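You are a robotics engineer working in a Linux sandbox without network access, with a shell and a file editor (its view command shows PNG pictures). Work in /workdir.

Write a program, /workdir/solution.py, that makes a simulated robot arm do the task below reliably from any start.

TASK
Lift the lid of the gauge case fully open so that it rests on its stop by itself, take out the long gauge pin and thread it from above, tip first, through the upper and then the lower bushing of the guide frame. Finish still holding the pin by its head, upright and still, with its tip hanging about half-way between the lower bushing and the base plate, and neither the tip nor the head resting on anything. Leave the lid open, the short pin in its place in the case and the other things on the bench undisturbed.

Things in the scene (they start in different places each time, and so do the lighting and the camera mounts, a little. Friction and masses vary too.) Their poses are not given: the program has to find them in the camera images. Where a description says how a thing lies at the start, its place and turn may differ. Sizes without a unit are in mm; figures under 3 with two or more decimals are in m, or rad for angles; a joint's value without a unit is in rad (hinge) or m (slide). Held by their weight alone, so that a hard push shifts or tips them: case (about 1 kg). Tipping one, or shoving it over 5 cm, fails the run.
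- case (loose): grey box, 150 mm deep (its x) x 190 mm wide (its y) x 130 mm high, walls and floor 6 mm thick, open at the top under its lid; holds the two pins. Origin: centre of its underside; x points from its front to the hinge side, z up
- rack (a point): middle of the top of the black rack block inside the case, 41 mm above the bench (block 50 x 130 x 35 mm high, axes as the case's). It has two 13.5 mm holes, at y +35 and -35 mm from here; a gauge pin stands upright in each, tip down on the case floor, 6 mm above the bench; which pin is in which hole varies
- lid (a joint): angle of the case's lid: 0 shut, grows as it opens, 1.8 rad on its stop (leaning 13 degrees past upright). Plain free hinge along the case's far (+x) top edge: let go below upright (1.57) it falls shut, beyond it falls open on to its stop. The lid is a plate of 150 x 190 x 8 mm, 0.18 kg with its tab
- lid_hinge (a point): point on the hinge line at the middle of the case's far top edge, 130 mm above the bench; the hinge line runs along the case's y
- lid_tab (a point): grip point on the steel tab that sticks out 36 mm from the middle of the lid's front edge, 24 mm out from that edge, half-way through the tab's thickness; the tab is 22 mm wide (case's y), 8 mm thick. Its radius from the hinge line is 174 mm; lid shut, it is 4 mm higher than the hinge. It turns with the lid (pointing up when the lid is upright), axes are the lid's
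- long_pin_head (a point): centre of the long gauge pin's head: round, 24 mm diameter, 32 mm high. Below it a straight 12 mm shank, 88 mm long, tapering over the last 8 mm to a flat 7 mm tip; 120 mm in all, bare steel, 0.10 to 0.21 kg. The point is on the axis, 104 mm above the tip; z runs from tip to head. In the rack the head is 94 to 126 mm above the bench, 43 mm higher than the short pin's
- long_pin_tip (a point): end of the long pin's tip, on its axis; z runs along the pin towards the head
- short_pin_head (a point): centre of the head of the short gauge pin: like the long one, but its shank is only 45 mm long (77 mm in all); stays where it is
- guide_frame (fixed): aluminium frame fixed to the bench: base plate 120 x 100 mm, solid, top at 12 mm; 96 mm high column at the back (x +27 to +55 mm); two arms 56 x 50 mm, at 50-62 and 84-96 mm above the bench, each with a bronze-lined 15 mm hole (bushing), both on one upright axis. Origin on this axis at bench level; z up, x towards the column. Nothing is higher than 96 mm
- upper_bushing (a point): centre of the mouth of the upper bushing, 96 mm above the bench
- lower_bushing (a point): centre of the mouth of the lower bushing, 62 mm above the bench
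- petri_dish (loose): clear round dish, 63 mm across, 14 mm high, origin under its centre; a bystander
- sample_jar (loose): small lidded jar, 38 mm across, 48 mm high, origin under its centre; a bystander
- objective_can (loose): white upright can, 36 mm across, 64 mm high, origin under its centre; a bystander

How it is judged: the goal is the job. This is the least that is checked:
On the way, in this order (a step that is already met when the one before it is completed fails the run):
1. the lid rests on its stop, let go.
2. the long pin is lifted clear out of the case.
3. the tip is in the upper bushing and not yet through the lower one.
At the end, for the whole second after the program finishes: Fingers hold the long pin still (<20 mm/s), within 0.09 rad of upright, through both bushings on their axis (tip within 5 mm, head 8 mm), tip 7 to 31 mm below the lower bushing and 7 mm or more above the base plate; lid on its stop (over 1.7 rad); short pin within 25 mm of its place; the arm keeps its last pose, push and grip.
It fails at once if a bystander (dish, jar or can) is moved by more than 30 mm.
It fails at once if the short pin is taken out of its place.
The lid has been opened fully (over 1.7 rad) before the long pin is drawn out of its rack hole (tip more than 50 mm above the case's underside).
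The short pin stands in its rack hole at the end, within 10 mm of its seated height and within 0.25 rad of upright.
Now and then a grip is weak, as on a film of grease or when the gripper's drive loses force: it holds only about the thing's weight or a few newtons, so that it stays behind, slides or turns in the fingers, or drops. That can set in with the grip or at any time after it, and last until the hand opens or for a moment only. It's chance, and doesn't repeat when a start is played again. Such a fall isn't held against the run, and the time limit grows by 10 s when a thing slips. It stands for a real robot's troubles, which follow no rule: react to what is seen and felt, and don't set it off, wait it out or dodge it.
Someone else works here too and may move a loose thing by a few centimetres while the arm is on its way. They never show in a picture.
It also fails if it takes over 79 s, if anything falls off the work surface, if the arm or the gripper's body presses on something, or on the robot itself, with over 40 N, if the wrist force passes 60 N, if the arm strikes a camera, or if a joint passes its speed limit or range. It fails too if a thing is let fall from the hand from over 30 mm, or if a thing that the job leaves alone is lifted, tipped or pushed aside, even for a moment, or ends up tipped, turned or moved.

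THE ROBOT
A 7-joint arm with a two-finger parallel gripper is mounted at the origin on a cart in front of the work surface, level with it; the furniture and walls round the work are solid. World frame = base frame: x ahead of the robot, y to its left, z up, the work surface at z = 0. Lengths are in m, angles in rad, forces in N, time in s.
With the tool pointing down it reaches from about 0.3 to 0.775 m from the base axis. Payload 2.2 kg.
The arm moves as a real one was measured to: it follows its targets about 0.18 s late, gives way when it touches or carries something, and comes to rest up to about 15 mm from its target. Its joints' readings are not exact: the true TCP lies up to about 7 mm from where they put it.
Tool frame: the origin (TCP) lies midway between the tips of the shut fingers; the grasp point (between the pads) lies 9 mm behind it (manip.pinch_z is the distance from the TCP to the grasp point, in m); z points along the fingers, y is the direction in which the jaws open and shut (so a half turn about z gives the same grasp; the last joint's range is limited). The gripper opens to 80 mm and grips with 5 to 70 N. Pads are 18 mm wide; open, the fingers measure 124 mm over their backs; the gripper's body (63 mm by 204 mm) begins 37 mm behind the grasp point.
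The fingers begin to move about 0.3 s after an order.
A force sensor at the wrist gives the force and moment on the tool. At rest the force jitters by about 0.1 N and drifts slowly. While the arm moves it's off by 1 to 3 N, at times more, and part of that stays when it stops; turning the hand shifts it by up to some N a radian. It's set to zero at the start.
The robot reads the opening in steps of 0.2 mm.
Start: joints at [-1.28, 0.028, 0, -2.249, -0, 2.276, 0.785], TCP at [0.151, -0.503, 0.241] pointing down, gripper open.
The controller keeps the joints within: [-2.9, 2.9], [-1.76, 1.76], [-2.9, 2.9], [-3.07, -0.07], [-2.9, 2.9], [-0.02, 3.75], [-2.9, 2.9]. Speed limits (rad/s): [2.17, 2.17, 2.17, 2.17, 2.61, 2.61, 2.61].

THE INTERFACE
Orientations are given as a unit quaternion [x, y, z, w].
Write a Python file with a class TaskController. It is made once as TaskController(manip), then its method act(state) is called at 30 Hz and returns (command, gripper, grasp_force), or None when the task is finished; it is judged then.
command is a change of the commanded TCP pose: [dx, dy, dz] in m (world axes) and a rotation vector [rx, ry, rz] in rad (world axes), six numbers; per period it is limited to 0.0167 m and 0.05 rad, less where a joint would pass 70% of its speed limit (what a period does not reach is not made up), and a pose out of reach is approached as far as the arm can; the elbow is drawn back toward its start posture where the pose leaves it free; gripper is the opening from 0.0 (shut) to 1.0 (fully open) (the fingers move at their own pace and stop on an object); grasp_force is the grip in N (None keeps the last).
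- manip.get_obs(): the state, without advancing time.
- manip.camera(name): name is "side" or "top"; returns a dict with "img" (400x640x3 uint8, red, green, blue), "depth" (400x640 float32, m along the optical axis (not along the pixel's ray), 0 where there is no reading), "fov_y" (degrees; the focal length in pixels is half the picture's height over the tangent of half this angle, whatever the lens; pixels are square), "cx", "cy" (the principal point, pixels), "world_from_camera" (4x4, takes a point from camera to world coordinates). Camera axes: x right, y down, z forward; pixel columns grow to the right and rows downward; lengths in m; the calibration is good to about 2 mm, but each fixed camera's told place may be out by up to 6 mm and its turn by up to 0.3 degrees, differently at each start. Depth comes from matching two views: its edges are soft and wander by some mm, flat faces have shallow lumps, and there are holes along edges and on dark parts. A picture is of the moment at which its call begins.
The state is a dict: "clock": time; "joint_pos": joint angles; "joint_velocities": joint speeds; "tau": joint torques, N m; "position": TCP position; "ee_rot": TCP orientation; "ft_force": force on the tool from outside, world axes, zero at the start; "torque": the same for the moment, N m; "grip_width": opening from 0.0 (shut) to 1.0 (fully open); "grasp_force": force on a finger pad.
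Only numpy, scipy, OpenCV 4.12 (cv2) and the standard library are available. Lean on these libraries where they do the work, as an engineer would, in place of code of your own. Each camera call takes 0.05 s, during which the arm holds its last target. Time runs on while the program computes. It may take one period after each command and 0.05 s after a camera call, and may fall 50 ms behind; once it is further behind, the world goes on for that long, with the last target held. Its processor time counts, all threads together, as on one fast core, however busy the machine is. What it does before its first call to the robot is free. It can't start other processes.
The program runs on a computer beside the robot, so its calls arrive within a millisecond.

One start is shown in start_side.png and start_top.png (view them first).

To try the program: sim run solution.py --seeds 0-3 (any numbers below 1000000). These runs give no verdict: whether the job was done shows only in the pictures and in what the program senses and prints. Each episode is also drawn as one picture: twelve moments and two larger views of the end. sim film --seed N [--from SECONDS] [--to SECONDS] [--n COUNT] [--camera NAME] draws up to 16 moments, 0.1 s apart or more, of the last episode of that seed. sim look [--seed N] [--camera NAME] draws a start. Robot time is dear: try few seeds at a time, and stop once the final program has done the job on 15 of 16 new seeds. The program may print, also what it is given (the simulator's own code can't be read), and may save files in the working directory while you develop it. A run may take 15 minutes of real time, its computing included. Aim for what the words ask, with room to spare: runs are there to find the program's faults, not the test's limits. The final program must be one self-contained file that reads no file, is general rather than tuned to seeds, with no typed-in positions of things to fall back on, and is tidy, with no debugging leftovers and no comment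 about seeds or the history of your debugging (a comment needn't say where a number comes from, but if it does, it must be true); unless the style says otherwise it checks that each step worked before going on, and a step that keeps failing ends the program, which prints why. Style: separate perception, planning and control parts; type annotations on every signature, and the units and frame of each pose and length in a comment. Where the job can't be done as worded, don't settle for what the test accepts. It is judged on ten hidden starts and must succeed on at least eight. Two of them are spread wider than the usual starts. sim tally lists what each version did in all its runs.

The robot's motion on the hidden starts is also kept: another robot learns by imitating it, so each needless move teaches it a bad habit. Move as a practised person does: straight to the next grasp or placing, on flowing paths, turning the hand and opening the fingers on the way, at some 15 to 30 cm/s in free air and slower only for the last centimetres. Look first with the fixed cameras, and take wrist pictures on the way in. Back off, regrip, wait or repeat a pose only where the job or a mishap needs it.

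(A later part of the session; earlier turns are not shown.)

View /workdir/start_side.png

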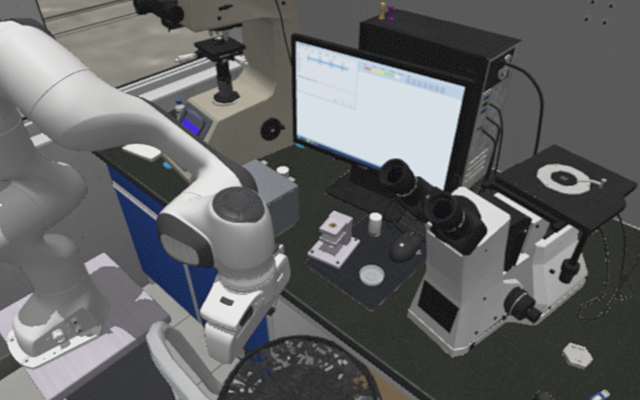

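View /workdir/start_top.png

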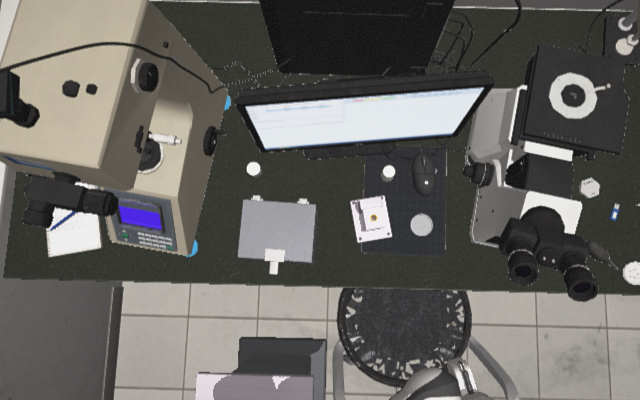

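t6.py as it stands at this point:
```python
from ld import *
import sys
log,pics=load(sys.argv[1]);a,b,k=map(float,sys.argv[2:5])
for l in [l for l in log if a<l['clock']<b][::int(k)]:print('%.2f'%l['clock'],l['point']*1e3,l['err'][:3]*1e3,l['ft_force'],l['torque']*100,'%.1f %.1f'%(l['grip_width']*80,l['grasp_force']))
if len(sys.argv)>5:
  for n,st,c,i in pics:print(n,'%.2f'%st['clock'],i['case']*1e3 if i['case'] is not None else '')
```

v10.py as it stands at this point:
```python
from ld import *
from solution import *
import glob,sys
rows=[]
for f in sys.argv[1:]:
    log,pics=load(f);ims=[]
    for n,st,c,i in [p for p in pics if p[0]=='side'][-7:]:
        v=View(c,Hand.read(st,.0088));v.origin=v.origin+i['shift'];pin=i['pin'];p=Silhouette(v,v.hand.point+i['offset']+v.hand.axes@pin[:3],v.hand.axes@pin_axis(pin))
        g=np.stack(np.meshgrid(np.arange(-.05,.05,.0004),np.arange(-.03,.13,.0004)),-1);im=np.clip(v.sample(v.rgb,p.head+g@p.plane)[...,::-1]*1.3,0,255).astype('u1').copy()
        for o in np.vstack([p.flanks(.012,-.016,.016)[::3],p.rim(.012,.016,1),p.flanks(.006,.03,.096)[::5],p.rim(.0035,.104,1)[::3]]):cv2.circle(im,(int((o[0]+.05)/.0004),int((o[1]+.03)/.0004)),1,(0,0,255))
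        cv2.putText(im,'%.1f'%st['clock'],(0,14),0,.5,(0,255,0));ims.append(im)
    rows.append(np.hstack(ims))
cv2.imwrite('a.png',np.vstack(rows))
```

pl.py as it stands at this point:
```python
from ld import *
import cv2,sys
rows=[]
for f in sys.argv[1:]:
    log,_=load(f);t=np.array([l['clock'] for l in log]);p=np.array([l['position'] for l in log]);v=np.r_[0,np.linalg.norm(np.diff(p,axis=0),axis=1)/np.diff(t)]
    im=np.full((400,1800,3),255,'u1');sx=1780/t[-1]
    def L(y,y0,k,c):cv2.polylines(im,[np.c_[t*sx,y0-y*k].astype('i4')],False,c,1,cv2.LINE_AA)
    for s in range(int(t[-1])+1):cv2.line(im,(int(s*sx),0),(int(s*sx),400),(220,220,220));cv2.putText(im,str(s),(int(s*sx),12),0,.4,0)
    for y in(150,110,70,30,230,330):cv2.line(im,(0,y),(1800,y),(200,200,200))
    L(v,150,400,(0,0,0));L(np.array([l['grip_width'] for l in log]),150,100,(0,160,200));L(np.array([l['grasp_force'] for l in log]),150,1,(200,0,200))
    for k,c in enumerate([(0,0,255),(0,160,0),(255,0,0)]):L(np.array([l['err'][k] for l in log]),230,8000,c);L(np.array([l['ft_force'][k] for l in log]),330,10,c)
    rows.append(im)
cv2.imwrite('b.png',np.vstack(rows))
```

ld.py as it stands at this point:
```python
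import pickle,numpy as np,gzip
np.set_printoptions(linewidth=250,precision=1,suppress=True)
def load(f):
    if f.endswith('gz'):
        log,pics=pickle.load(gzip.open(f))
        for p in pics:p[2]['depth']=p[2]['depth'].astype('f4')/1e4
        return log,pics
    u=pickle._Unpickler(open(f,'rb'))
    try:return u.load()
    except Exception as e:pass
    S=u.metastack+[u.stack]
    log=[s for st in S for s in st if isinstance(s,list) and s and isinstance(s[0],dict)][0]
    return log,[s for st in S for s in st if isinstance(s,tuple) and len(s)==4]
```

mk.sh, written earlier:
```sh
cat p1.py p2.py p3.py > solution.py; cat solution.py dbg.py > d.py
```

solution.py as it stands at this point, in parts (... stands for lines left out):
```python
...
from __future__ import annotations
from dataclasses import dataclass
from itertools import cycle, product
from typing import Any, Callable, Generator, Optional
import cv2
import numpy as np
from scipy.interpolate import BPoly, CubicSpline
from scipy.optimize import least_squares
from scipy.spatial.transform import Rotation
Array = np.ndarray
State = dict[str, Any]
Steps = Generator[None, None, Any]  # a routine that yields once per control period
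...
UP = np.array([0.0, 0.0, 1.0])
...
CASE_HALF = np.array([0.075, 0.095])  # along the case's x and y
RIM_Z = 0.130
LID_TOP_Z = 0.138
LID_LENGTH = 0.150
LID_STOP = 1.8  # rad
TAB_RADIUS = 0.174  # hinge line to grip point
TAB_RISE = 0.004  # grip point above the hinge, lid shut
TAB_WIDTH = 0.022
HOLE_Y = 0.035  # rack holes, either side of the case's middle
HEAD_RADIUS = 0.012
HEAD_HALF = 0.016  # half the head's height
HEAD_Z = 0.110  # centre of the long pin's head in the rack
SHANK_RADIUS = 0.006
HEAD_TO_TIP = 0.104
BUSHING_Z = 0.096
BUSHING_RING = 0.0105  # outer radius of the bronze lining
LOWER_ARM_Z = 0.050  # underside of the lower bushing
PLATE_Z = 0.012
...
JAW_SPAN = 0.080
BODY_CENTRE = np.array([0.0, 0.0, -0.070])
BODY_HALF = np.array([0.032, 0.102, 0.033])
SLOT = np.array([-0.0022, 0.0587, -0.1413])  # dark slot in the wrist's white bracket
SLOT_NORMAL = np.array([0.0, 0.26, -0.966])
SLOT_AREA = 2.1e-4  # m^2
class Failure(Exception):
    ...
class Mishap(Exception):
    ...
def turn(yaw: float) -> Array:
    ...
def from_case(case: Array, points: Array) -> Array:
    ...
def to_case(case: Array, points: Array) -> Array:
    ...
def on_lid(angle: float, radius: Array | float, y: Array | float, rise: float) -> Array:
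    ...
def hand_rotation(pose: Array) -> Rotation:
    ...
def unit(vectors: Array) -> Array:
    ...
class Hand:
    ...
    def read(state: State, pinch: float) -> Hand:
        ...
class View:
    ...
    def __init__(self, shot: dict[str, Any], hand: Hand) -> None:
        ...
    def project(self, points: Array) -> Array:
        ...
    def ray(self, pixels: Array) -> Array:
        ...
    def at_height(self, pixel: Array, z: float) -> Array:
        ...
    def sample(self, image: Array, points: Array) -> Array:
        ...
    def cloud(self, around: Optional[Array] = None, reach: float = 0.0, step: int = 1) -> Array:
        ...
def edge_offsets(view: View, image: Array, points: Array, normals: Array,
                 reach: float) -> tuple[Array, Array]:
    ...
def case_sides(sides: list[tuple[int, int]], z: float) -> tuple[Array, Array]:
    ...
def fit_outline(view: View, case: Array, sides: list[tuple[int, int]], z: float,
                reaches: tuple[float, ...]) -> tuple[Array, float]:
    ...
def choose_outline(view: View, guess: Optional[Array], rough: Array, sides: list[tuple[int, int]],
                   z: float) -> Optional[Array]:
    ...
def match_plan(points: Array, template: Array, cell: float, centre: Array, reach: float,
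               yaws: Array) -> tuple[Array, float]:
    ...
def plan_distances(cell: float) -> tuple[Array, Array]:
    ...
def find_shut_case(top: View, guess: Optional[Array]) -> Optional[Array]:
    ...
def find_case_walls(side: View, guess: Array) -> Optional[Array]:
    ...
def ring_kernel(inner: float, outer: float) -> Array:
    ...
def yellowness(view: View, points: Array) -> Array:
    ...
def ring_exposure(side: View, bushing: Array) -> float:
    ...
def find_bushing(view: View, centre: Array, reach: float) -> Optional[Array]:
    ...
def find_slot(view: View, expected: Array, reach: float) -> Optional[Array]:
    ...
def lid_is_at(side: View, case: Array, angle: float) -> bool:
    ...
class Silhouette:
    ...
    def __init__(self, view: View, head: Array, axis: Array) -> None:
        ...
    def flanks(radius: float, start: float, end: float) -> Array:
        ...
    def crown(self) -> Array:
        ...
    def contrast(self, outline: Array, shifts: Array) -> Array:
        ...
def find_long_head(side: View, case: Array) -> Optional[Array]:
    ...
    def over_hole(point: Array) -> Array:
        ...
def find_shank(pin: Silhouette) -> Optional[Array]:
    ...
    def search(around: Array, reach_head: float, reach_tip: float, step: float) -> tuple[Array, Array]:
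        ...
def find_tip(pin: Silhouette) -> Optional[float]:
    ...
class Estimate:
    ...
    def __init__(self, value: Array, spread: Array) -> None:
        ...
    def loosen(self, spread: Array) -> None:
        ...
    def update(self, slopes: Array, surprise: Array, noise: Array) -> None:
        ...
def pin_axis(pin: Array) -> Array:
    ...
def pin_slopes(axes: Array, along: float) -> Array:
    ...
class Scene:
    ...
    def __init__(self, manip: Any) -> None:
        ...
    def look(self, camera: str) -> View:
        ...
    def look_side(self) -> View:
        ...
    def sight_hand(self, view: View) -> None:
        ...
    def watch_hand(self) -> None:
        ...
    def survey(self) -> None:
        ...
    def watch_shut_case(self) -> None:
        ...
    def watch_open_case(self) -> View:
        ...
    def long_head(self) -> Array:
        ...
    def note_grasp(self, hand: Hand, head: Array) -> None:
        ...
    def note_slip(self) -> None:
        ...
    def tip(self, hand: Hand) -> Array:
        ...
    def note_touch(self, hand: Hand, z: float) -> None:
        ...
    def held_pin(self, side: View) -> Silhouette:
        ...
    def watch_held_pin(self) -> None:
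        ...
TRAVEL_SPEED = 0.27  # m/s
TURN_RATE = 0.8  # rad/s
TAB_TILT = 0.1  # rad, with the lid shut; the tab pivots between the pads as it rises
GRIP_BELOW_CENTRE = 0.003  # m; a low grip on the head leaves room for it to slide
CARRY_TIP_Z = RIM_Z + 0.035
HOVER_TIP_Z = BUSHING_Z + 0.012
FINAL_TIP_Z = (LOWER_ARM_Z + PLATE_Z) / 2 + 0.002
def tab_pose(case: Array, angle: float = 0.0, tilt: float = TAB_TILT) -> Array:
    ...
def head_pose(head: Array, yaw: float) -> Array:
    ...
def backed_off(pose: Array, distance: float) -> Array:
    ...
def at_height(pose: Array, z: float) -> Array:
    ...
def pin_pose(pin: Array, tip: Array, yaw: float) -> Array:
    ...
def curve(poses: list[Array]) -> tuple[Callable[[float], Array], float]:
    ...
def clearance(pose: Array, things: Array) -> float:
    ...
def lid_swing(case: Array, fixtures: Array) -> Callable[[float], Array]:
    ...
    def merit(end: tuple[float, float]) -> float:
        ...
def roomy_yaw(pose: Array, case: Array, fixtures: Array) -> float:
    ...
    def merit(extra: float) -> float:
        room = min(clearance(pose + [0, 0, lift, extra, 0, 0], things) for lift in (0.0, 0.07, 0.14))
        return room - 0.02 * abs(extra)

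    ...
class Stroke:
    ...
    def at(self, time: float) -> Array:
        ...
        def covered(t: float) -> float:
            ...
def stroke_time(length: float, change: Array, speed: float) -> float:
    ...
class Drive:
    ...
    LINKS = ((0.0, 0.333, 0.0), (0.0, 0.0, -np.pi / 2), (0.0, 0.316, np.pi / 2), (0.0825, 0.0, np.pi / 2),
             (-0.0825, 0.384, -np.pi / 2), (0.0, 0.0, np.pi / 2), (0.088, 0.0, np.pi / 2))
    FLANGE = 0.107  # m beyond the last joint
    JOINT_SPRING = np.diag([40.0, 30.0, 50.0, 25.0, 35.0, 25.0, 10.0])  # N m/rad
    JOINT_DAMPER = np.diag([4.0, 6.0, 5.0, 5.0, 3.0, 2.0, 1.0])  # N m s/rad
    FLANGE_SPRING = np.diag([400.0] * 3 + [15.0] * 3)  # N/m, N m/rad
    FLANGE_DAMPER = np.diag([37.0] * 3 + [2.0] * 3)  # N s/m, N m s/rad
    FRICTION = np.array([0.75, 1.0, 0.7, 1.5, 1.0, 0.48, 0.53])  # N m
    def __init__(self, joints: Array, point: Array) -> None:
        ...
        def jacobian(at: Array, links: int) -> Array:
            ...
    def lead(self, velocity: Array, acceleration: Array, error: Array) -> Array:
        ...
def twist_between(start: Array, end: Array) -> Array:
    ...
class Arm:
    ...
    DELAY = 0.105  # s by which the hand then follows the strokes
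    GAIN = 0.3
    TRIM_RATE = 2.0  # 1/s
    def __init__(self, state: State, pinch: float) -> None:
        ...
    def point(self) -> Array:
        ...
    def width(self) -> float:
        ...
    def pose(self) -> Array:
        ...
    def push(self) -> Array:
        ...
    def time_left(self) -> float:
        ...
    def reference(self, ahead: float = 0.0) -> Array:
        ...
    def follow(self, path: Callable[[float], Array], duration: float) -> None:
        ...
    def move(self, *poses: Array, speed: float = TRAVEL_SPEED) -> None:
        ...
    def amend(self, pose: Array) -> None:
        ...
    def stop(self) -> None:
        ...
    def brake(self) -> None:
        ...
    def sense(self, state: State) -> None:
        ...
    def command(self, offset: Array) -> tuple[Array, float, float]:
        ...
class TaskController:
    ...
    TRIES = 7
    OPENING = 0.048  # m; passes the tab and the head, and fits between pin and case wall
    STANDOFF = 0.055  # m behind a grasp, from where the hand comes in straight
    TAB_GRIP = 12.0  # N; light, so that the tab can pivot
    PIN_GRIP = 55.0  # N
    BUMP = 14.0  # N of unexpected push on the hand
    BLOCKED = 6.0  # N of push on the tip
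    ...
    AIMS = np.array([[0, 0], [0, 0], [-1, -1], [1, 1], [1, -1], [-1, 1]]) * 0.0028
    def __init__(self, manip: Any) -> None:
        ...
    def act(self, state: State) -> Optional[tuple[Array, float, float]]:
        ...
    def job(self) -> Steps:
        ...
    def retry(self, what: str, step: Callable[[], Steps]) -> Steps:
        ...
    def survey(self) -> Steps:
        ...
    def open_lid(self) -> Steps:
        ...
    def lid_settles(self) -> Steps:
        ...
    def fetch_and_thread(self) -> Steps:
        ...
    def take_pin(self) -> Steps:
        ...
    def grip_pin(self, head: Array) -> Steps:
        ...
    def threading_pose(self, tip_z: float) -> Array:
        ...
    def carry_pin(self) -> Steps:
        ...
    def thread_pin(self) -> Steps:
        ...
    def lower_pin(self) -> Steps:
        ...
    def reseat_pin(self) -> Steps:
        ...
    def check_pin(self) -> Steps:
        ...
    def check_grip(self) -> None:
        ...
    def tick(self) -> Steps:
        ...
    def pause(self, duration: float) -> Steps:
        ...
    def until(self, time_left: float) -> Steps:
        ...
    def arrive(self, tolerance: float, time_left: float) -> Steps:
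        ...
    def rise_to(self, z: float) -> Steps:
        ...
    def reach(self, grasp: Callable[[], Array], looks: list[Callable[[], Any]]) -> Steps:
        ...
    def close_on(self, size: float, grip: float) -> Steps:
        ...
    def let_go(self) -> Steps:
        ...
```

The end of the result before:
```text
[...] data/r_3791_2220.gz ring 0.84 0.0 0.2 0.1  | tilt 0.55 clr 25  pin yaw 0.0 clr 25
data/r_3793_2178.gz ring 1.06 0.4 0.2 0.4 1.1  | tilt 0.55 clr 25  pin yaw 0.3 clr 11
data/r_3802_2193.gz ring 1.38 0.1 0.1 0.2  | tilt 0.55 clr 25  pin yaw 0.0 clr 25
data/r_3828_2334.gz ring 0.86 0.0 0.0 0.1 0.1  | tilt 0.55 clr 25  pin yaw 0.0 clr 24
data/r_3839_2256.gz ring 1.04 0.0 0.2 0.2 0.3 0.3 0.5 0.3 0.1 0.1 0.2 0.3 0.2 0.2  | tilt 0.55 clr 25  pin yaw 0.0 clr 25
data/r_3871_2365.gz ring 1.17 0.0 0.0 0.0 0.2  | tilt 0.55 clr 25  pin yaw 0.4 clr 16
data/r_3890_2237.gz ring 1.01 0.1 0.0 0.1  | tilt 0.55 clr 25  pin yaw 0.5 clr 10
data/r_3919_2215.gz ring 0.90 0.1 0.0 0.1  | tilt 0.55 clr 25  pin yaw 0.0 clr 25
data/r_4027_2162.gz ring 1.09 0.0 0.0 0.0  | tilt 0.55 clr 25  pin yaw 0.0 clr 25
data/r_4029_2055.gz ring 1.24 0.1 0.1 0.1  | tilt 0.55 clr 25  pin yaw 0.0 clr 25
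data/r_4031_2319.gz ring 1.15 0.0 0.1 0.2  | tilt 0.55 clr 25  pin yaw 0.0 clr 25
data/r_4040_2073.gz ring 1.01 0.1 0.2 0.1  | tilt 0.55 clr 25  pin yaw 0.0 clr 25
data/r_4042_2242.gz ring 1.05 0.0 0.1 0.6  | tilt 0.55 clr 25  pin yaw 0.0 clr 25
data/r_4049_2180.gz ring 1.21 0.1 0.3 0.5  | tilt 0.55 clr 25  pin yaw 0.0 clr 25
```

```bash
cd /workdir; sed -i 's/return room - 0.02 \* abs(extra)/return room - 0.012 * abs(extra)/' solution.py; sh mk.sh
cat > inj.py <<'E'

_D=TaskController
class TaskController(_D):
    t0=None
    def act(s,st):
        a=s.arm;raw=st
        if s.t0 is not None and st['clock']<s.t0+DUR+.7 and MASK: st=dict(st,grasp_force=a.grip)
        r=super().act(st);a=s.arm
        if r is None:return r
        if s.t0 is None and COND(s,a): s.t0=a.time;print('INJECT',a.time)
        if s.t0 is not None and a.time<s.t0+DUR: return r[0],WID/.08,r[2]
        return r
E
mk(){ (cat d.py inj.py; echo "$2") > $1; }
mk f1.py 'DUR,WID,MASK=.35,.0255,1;COND=lambda s,a:s.pin_in_frame and a.point[2]<.158'
mk f2.py 'DUR,WID,MASK=.4,.028,1;COND=lambda s,a:s.lid_raised and a.point[2]>.16'
mk f3.py 'DUR,WID,MASK=.5,.027,0;COND=lambda s,a:s.pin_in_frame and a.point[2]<.2'
(sim run d.py --seeds 6,12,13; sim run f1.py --seeds 16;sim run f2.py --seeds 17;sim run f3.py --seeds 18) 2>&1 | cut -c1-220
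```

```text
seed 6: ran (15.8 s, 0.28 s of it while the program computed)
  peaks (forces smoothed over 0.04 s; joint_speed as a share of its limit): {'wrist_N': 3.66, 'joint_speed': 0.35}
  printed:
    END tip [-0.1 -0.4 33.2] pin [-1.6 -0.5 -4.   2.4 -2. ] ring 1.22 yaw -0.19 grip 54.9154791989713 z 133.7
    case [548.2  19.7 -46.7] [549.3  19.5 -44.8] bush [ 530.4 -169. ] head [-19.2 -35. ] tilt 0.55
    /workdir/data/r_3871_2365.gz t=14.2
seed 12: ran (20.11 s, 0.23 s of it while the program computed)
  peaks (forces smoothed over 0.04 s; joint_speed as a share of its limit): {'wrist_N': 3.22, 'joint_speed': 0.33}
  printed:
    WEAK 9.65 30.88128087012592 0.023036024844720497
    At 10.1 s, threading the long pin: it slipped out of the fingers
    END tip [-0.8 -0.4 33.6] pin [ 1.4 -0.2 -4.1  9.  -0.8] ring 0.95 yaw -0.35 grip 54.80331591563299 z 133.5
    case [564.3  -3.6 183.8] [562.8  -1.6 190.5] bush [ 535.5 -350.8] head [-21.3  35. ] tilt 0.55
    /workdir/data/r_3839_2256.gz t=18.5
seed 13: ran (16.53 s, 0.25 s of it while the program computed)
  peaks (forces smoothed over 0.04 s; joint_speed as a share of its limit): {'wrist_N': 3.16, 'joint_speed': 0.36}
  printed:
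    END tip [-0.9 -0.1 33.5] pin [-0.8 -0.7 -4.8  0.9 -4.5] ring 1.13 yaw -0.31 grip 54.91017119289609 z 132.9
    case [526.2 -25.6 -96. ] [528.1 -24.8 -98.9] bush [ 602.4 -339. ] head [-19.3  35. ] tilt 0.55
    /workdir/data/r_4031_2319.gz t=15.0
seed 6 drawn, picture: /workdir/pics/film_34_6.png
seed 12 drawn, picture: /workdir/pics/film_34_12.png
seed 13 drawn, picture: /workdir/pics/film_34_13.png
3 run
seed 16: ran (20.25 s, 0.22 s of it while the program computed)
  peaks (forces smoothed over 0.04 s; joint_speed as a share of its limit): {'wrist_N': 3.62, 'joint_speed': 0.35}
  printed:
    INJECT 13.9167
    At 14.9 s, threading the long pin: the pin has slid in the fingers
    WEAK 14.9667 9.084753797142184 0.023036024844720497
    WEAK 16.0 8.997781922807917 0.023520993788819874
    END tip [-0.6 -0.3 32.8] pin [-0.4  0.  -4.2 -1.6  0. ] ring 0.91 yaw -0.37 grip 54.994082695338875 z 132.6
    case [527.5   7.5  -5. ] [527.6   8.7  -5.8] bush [ 473.5 -335.4] head [-18.2 -35. ] tilt 0.55
    /workdir/data/r_3768_2227.gz t=18.7
seed 16 drawn, picture: /workdir/pics/film_35_16.png
1 run
seed 17: ran (20.65 s, 0.25 s of it while the program computed)
  peaks (forces smoothed over 0.04 s; joint_speed as a share of its limit): {'wrist_N': 3.46, 'joint_speed': 0.34}
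  printed:
    INJECT 4.5667
    At 5.5 s, opening the lid: it slipped out of the fingers
    END tip [-0.1 -0.2 33.5] pin [ -1.1  -0.1  -3.4 -16.2  -1.4] ring 1.01 yaw -0.25 grip 54.969087559729815 z 134.3
    case [574.3 -44.8 -54.7] [575.5 -45.2 -64.1] bush [ 530.9 -232.8] head [-17.5  35. ] tilt 0.55
    /workdir/data/r_4000_2098.gz t=19.1
seed 17 drawn, picture: /workdir/pics/film_36_17.png
1 run
seed 18: ran (18.87 s, 0.17 s of it while the program computed)
  peaks (forces smoothed over 0.04 s; joint_speed as a share of its limit): {'wrist_N': 30.11, 'joint_speed': 0.32}
  printed:
    INJECT 13.2167
    WEAK 13.55 1.2954362936852704 0.024005962732919252
    At 14.2 s, threading the long pin: it slipped out of the fingers
    At 15.0 s, threading the long pin: the hand bumped into something
    At 15.7 s, threading the long pin: the hand bumped into something
    At 15.8 s, threading the long pin: the hand bumped into something
    At 16.5 s, threading the long pin: the hand bumped into something
    At 16.7 s, threading the long pin: the hand bumped into something
    At 17.3 s, threading the long pin: the hand bumped into something
    Stopped: threading the long pin failed 7 times
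    END tip [10.9  5.7 40.1] pin [ 0.6 -0.9 -4.9 11.5 -5.4] ring 0.02 yaw -0.32 grip 12.823144453095665 z 139.2
    case [ 585.2  -17.9 -178.1] [ 584.4  -15.4 -176.6] bush [ 568.5 -337. ] head [-20.4 -35. ] tilt 0.55
    /workdir/data/r_3738_2298.gz t=17.4
seed 18 drawn, picture: /workdir/pics/film_37_18.png
1 run
```

```bash
cd /workdir; sim film --seed 18 --from 13.2 --to 15.4 --n 12;  python3 t6.py data/r_3738_2298.gz 13.2 16 2; python3 t6.py data/r_3768_2227.gz 14 19 4; python3 v10.py data/r_3768_2227.gz data/r_3738_2298.gz; python3 pl.py data/r_3839_2256.gz data/r_4000_2098.gz data/r_4031_2319.gz
python3 - <<'E'
from ld import *
from solution import *
for n,st,c,i in load('data/r_3768_2227.gz')[1][-3:]:
    v=View(c,Hand.read(st,.0088));v.origin=v.origin+i['shift'];print(st['clock'],ring_exposure(v,i['bushing']))
E
```

View /workdir/a.png

View /workdir/b.png

```text
picture: /workdir/pics/part_1_18.png
13.22 [ 567.7 -337.7  199.1] [-0.2 -0.  -0.6] [ 0.4 -2.3 -1.5] [-0.  -1.   3.1] 22.8 54.8
13.28 [ 567.6 -337.3  195.2] [-0.  -0.4 -0.2] [-0.1 -2.4 -1.3] [ 1.3 -0.3  3.6] 22.8 54.8
13.35 [ 567.4 -337.1  190.9] [ 0.1 -0.6  0.2] [-0.2 -2.3 -1.5] [ 0.8 -0.2  4.1] 22.8 54.8
13.42 [ 567.3 -337.   186.4] [ 0.2 -0.7  0.5] [ 0.2 -2.1 -1.9] [ 0.1 -0.4  3.1] 22.8 54.8
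13.48 [ 567.3 -337.   181.9] [ 0.2 -0.7  0.7] [ 0.3 -1.7 -1.1] [ 1.6 -0.7  1.6] 22.8 54.8
13.55 [ 567.3 -337.   177.5] [ 0.2 -0.7  0.7] [ 0.1 -2.4 -1.6] [0.9 0.6 2.7] 24.0 1.3
13.62 [ 567.6 -337.2  173.8] [-0.1 -0.5  0.1] [-0.1 -2.2  0.3] [ 0.4 -0.5  3.8] 26.2 0.0
13.68 [ 568.  -337.4  170.9] [-0.5 -0.3 -1.3] [-0.  -2.   0.1] [-1.3 -1.1  3. ] 26.9 0.0
13.75 [ 568.3 -337.6  167.9] [-0.8 -0.1 -2.7] [-0.2 -2.2  0.4] [-1.  -1.   2.5] 26.9 0.0
13.82 [ 568.4 -337.6  164.5] [-0.9 -0.1 -3.6] [-0.1 -2.4  0.3] [ 0.1 -0.2  3.2] 26.9 0.0
13.88 [ 568.5 -337.6  160.4] [-0.9 -0.1 -3.8] [-0.1 -2.   0.4] [-0.5 -0.2  3.2] 26.9 0.0
13.95 [ 568.4 -337.5  155.8] [-0.9 -0.2 -3.5] [ 0.  -2.2  0.1] [ 0.4 -0.3  2.2] 26.9 0.0
14.02 [ 568.4 -337.5  150.9] [-0.9 -0.2 -2.9] [ 0.2 -2.6  0.3] [0.4 0.2 2.3] 26.9 0.0
14.08 [ 568.5 -337.5  146.3] [-1.  -0.2 -2.2] [ 0.1 -3.2  0.6] [0.5 0.5 3. ] 23.5 0.0
14.15 [ 568.6 -337.6  142.3] [-1.1 -0.1 -1.6] [ 0.1 -2.7  0. ] [ 0.4 -0.4  0.9] 17.7 0.0
14.22 [ 569.7 -338.8  141.9] [-2.2  1.1 -4.6] [ 0.2 -3.7  2.7] [-23.8  -0.8   2. ] 11.4 0.6
14.28 [ 569.6 -340.1  141.9] [-2.1  2.4 -6.4] [-0.5 -4.2  3.7] [-42.6  13.7   1.8] 4.8 1.6
14.35 [ 569.  -341.8  141.9] [-1.5  4.1 -8.2] [-0.6 -3.5  4.8] [-19.4   7.6   1.2] 1.2 2.3
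14.42 [ 568.9 -342.2  141.8] [-1.4  4.5 -9.2] [-0.3 -3.4  4.8] [-21.7  14.9   1.7] 0.5 2.4
14.48 [ 569.  -342.2  141.7] [-1.5  4.5 -9.3] [-0.9 -3.9  6.1] [-30.5  25.9   2.1] 0.5 3.1
14.55 [ 569.3 -342.1  141.7] [-1.8  4.4 -9.3] [-0.  -2.4  7.3] [5.9 4.  1.8] 1.7 3.6
14.62 [ 570.4 -341.   141.7] [-2.9  3.3 -9.2] [-0.4 -1.2  7.6] [11.8  0.8  2.9] 6.5 3.8
14.68 [ 571.6 -339.5  141.6] [-4.1  1.8 -9.2] [ 0.1 -1.7  7.9] [ 8.6 -0.1  2.7] 12.9 4.0
14.75 [ 572.5 -338.5  141.5] [-5.   0.8 -9.1] [-1.  -1.2  8.6] [22.8 22.6  3.9] 19.4 4.6
14.82 [ 572.9 -337.7  141.3] [-5.4  0.  -8.9] [-0.5 -0.7  7.9] [27.6 11.9  4. ] 25.9 3.9
14.88 [ 573.2 -337.1  140.5] [-5.7 -0.6 -8.1] [-0.5  3.1 12.8] [118.5   8.7   2.2] 32.5 6.4
14.95 [ 574.6 -334.7  140.4] [-7.1 -3.  -8. ] [-1.3  4.3 12.7] [127.   42.1  -0.5] 39.0 6.3
15.02 [ 575.8 -332.3  140.3] [-0.5 -1.1  0.1] [-1.   5.3 14.8] [142.5  17.9   0.8] 45.1 7.1
15.08 [ 576.3 -331.   140.4] [-1.  -2.4 -0.1] [-0.   1.1 10.8] [61.7  5.9  3. ] 47.3 5.0
15.15 [ 576.5 -330.5  140.8] [-1.1 -2.9 -0.4] [ 0.4 -0.   4.8] [35.2 -2.5  2.9] 47.8 2.3
15.22 [ 576.7 -330.7  140.5] [-1.4 -2.8 -0.6] [-0.8  1.9  9.2] [75.9 33.3 -3.4] 48.0 4.6
15.28 [ 576.8 -330.8  140.3] [-1.9 -2.9 -1.9] [-0.5  2.3 11.8] [78.4 28.6 -2.2] 48.0 5.7
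15.35 [ 576.8 -330.9  140.2] [-2.6 -3.2 -4.7] [-1.1  2.9 14.3] [90.1 42.  -3.5] 48.0 6.9
15.42 [ 576.9 -331.1  139.9] [-3.8 -3.5 -8.7] [-2.1  4.6 18.5] [118.1  63.9  -5.7] 48.0 9.0
15.48 [ 577.1 -331.3  139.7] [ -5.2  -3.9 -13.4] [-3.5  6.4 23.2] [147.7  90.7  -6.8] 48.0 10.9
15.55 [ 577.2 -331.6  139.5] [ -6.6  -4.3 -18.2] [-3.9  7.7 26.2] [170.6 106.1  -9. ] 48.0 12.3
15.62 [ 577.1 -331.6  139.4] [ -7.6  -4.8 -22.2] [-3.7  8.3 27.3] [181.3 101.5  -8.5] 48.0 12.9
15.68 [ 577.1 -331.7  139.3] [0. 0. 0.] [-3.1  8.7 28.1] [186.1  93.   -7.2] 47.8 13.2
15.75 [ 577.2 -331.6  139.7] [-0.1 -0.  -0.4] [-2.4  6.3 19.1] [149.6  71.7  -4.7] 48.0 8.9
15.82 [ 577.2 -331.4  140.3] [-0.1 -0.3 -0.9] [ 0.1  1.6 10.5] [65.  12.8  0.3] 48.0 4.9
15.88 [ 577.1 -331.2  140.4] [ 0.  -0.   0.1] [ 0.1  1.  10.5] [58.7  6.9  1.4] 48.0 4.8
15.95 [ 577.2 -331.3  140.4] [-0.1  0.1  0. ] [-0.   1.6  9.6] [67.7 11.2  0.3] 48.0 4.3
14.02 [ 473.5 -335.4  151.1] [-0.1 -0.3 -0.1] [ 2.5  1.4 -2.2] [ 5.  -9.4  0.1] 22.8 55.0
14.15 [ 473.8 -335.7  143.5] [-0.3 -0.  -0.4] [ 2.4  0.8 -1.5] [ 5.7 -8.9 -0.3] 22.8 55.0
14.28 [ 474. -336.  138.] [-0.6  0.3 -0.6] [ 2.1  1.2 -0.5] [ 6.8 -8.9 -0.5] 24.7 55.0
14.42 [ 474.6 -336.4  136.5] [-1.2  0.7 -2.3] [ 2.   1.3 -0.2] [ 5.3 -8.4 -0.4] 25.5 55.0
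14.55 [ 474.8 -336.4  136.5] [-1.4  0.8 -3.4] [ 1.9  1.4 -0.1] [ 6.3 -8.3 -1. ] 25.5 55.0
14.68 [ 475.  -336.4  136.4] [-1.6  0.7 -3.4] [1.8 1.3 0.4] [ 4.9 -7.8 -1.3] 21.6 55.0
14.87 [ 475.2 -336.7  136.2] [-1.8  1.  -3.3] [2.  1.1 1.7] [ 3.3 -6.1 -0.1] 22.3 55.0
15.00 [ 475.3 -336.7  135.9] [-1.8  1.  -2.9] [2.3 1.3 1.1] [ 6.  -8.4 -0.5] 23.0 9.0
15.13 [ 475.5 -336.5  134.7] [-2.1  0.8 -2. ] [1.9 1.2 1.4] [ 5.  -6.6 -0.1] 23.0 9.0
15.27 [ 475.7 -336.5  132.3] [-2.3  0.8 -0.8] [2.2 1.4 1.3] [ 4.4 -6.7  0.1] 23.3 9.0
15.40 [ 475.8 -336.6  128.7] [-2.4  0.9  0. ] [1.5 0.6 1.2] [-3.4 -4.1 -0.4] 23.5 9.0
15.53 [ 475.7 -337.   124.3] [-2.3  1.3  0.1] [2.1 0.2 1.7] [-10.1  -2.5  -0.3] 23.5 9.0
15.67 [ 475.5 -337.2  119.9] [-2.1  1.5 -0. ] [2.3 0.9 1.9] [-7.7 -1.6 -0.4] 23.5 9.0
15.80 [ 475.5 -337.1  116.2] [-2.1  1.4 -0.1] [2.1 1.1 0.9] [-7.5 -1.9 -0.9] 23.5 9.0
15.93 [ 475.4 -337.   114. ] [-2.   1.3 -0.2] [2.1 0.4 0.8] [-11.2  -1.9   0.6] 23.5 9.0
16.07 [ 475.4 -337.   113.7] [-1.9  1.3 -0.6] [1.7 0.3 0.6] [-11.6  -0.2   0.6] 23.5 9.0
16.20 [ 475.4 -337.   113.6] [-1.9  1.3 -0.6] [1.8 0.4 1. ] [-12.3  -0.2   0.3] 23.5 9.0
16.33 [ 475.4 -336.9  113.6] [-1.9  1.3 -0.6] [1.9 0.2 1. ] [-13.7   0.6   0.6] 23.5 9.0
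16.47 [ 475.3 -337.   113.6] [-1.9  1.3 -0.6] [2.1 0.4 0.9] [-13.9  -0.2   0.3] 23.5 9.0
16.60 [ 475.4 -336.9  113.6] [-1.9  1.2 -0.6] [1.9 0.9 0.1] [ 3.3 -5.2  0.4] 24.7 0.0
16.73 [ 475.9 -336.   113.3] [-2.4  0.3 -0.3] [ 2.2  0.8 -0. ] [ 4.2 -7.5  0.3] 35.9 0.0
16.87 [ 475.7 -335.8  113. ] [-2.3  0.1 -0. ] [2.3 0.3 0.4] [-0.3 -7.5  0.8] 46.6 0.0
17.00 [ 474.4 -335.6  112.1] [-0.9  0.   0.9] [ 2.1  1.3 -0.2] [ 8.2 -8.5 -0.5] 48.0 0.0
17.13 [ 474.  -335.5  111.8] [-0.5  0.1  1.2] [ 2.2  1.3 -0.2] [ 6.1 -9.5 -0.3] 48.0 0.0
17.27 [ 474.  -335.5  111.8] [-0.5  0.2  1.2] [2.2 1.2 0.1] [ 5.7 -9.6 -0.7] 48.0 0.0
17.40 [ 474.  -335.6  111.8] [-0.5  0.2  1.2] [2.1 1.5 0.1] [ 6.6 -8.7 -1. ] 41.9 0.0
17.53 [ 473.8 -335.8  111.8] [-0.4  0.4  1.2] [2.2 1.4 0.1] [ 5.3 -8.1 -0.4] 29.1 0.0
17.67 [ 473.7 -336.   111.8] [-0.2  0.6  1.2] [2.6 1.4 0.8] [ 10.6 -12.3  -0.9] 22.8 55.0
17.80 [ 473.7 -336.   111.8] [-0.2  0.6  1.3] [ 2.4  1.  -0.6] [ 1.1 -7.7  0. ] 22.8 55.0
17.93 [ 473.4 -335.8  112.8] [0.  0.4 2.8] [ 2.4  0.6 -2. ] [-5.8 -6.2  1.1] 22.8 55.0
18.07 [ 473.3 -335.8  117.9] [0.2 0.5 4.3] [ 1.7  0.9 -1.4] [-6.5 -4.3 -0.6] 22.8 55.0
18.20 [ 473.3 -336.   125.5] [0.2 0.6 4.2] [ 2.1  0.2 -1.6] [-12.4  -2.3   0.3] 22.8 55.0
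18.33 [ 473.1 -336.1  130.8] [0.4 0.7 2.8] [ 2.3  0.5 -1.2] [-8.7 -2.7  0.1] 22.8 55.0
18.47 [ 473.1 -336.2  132.6] [0.3 0.9 1.4] [ 2.   0.8 -1.4] [-7.2 -0.3 -1.3] 22.8 55.0
18.60 [ 473.1 -336.3  132.6] [0.3 0.9 1.4] [ 1.8  0.8 -1.4] [-8.   2.7 -1.3] 22.8 55.0
14.7833 0.18491058
18.6 0.90851444
18.6833 0.8864686
Traceback (most recent call last):
  File "/workdir/v10.py", line 10, in <module>
    for o in np.vstack([p.flanks(.012,-.016,.016)[::3],p.rim(.012,.016,1),p.flanks(.006,.03,.096)[::5],p.rim(.0035,.104,1)[::3]]):cv2.circle(im,(int((o[0]+.05)/.0004),int((o[1]+.03)/.0004)),1,(0,0,255))
                                                       ^^^^^
AttributeError: 'Silhouette' object has no attribute 'rim'
```

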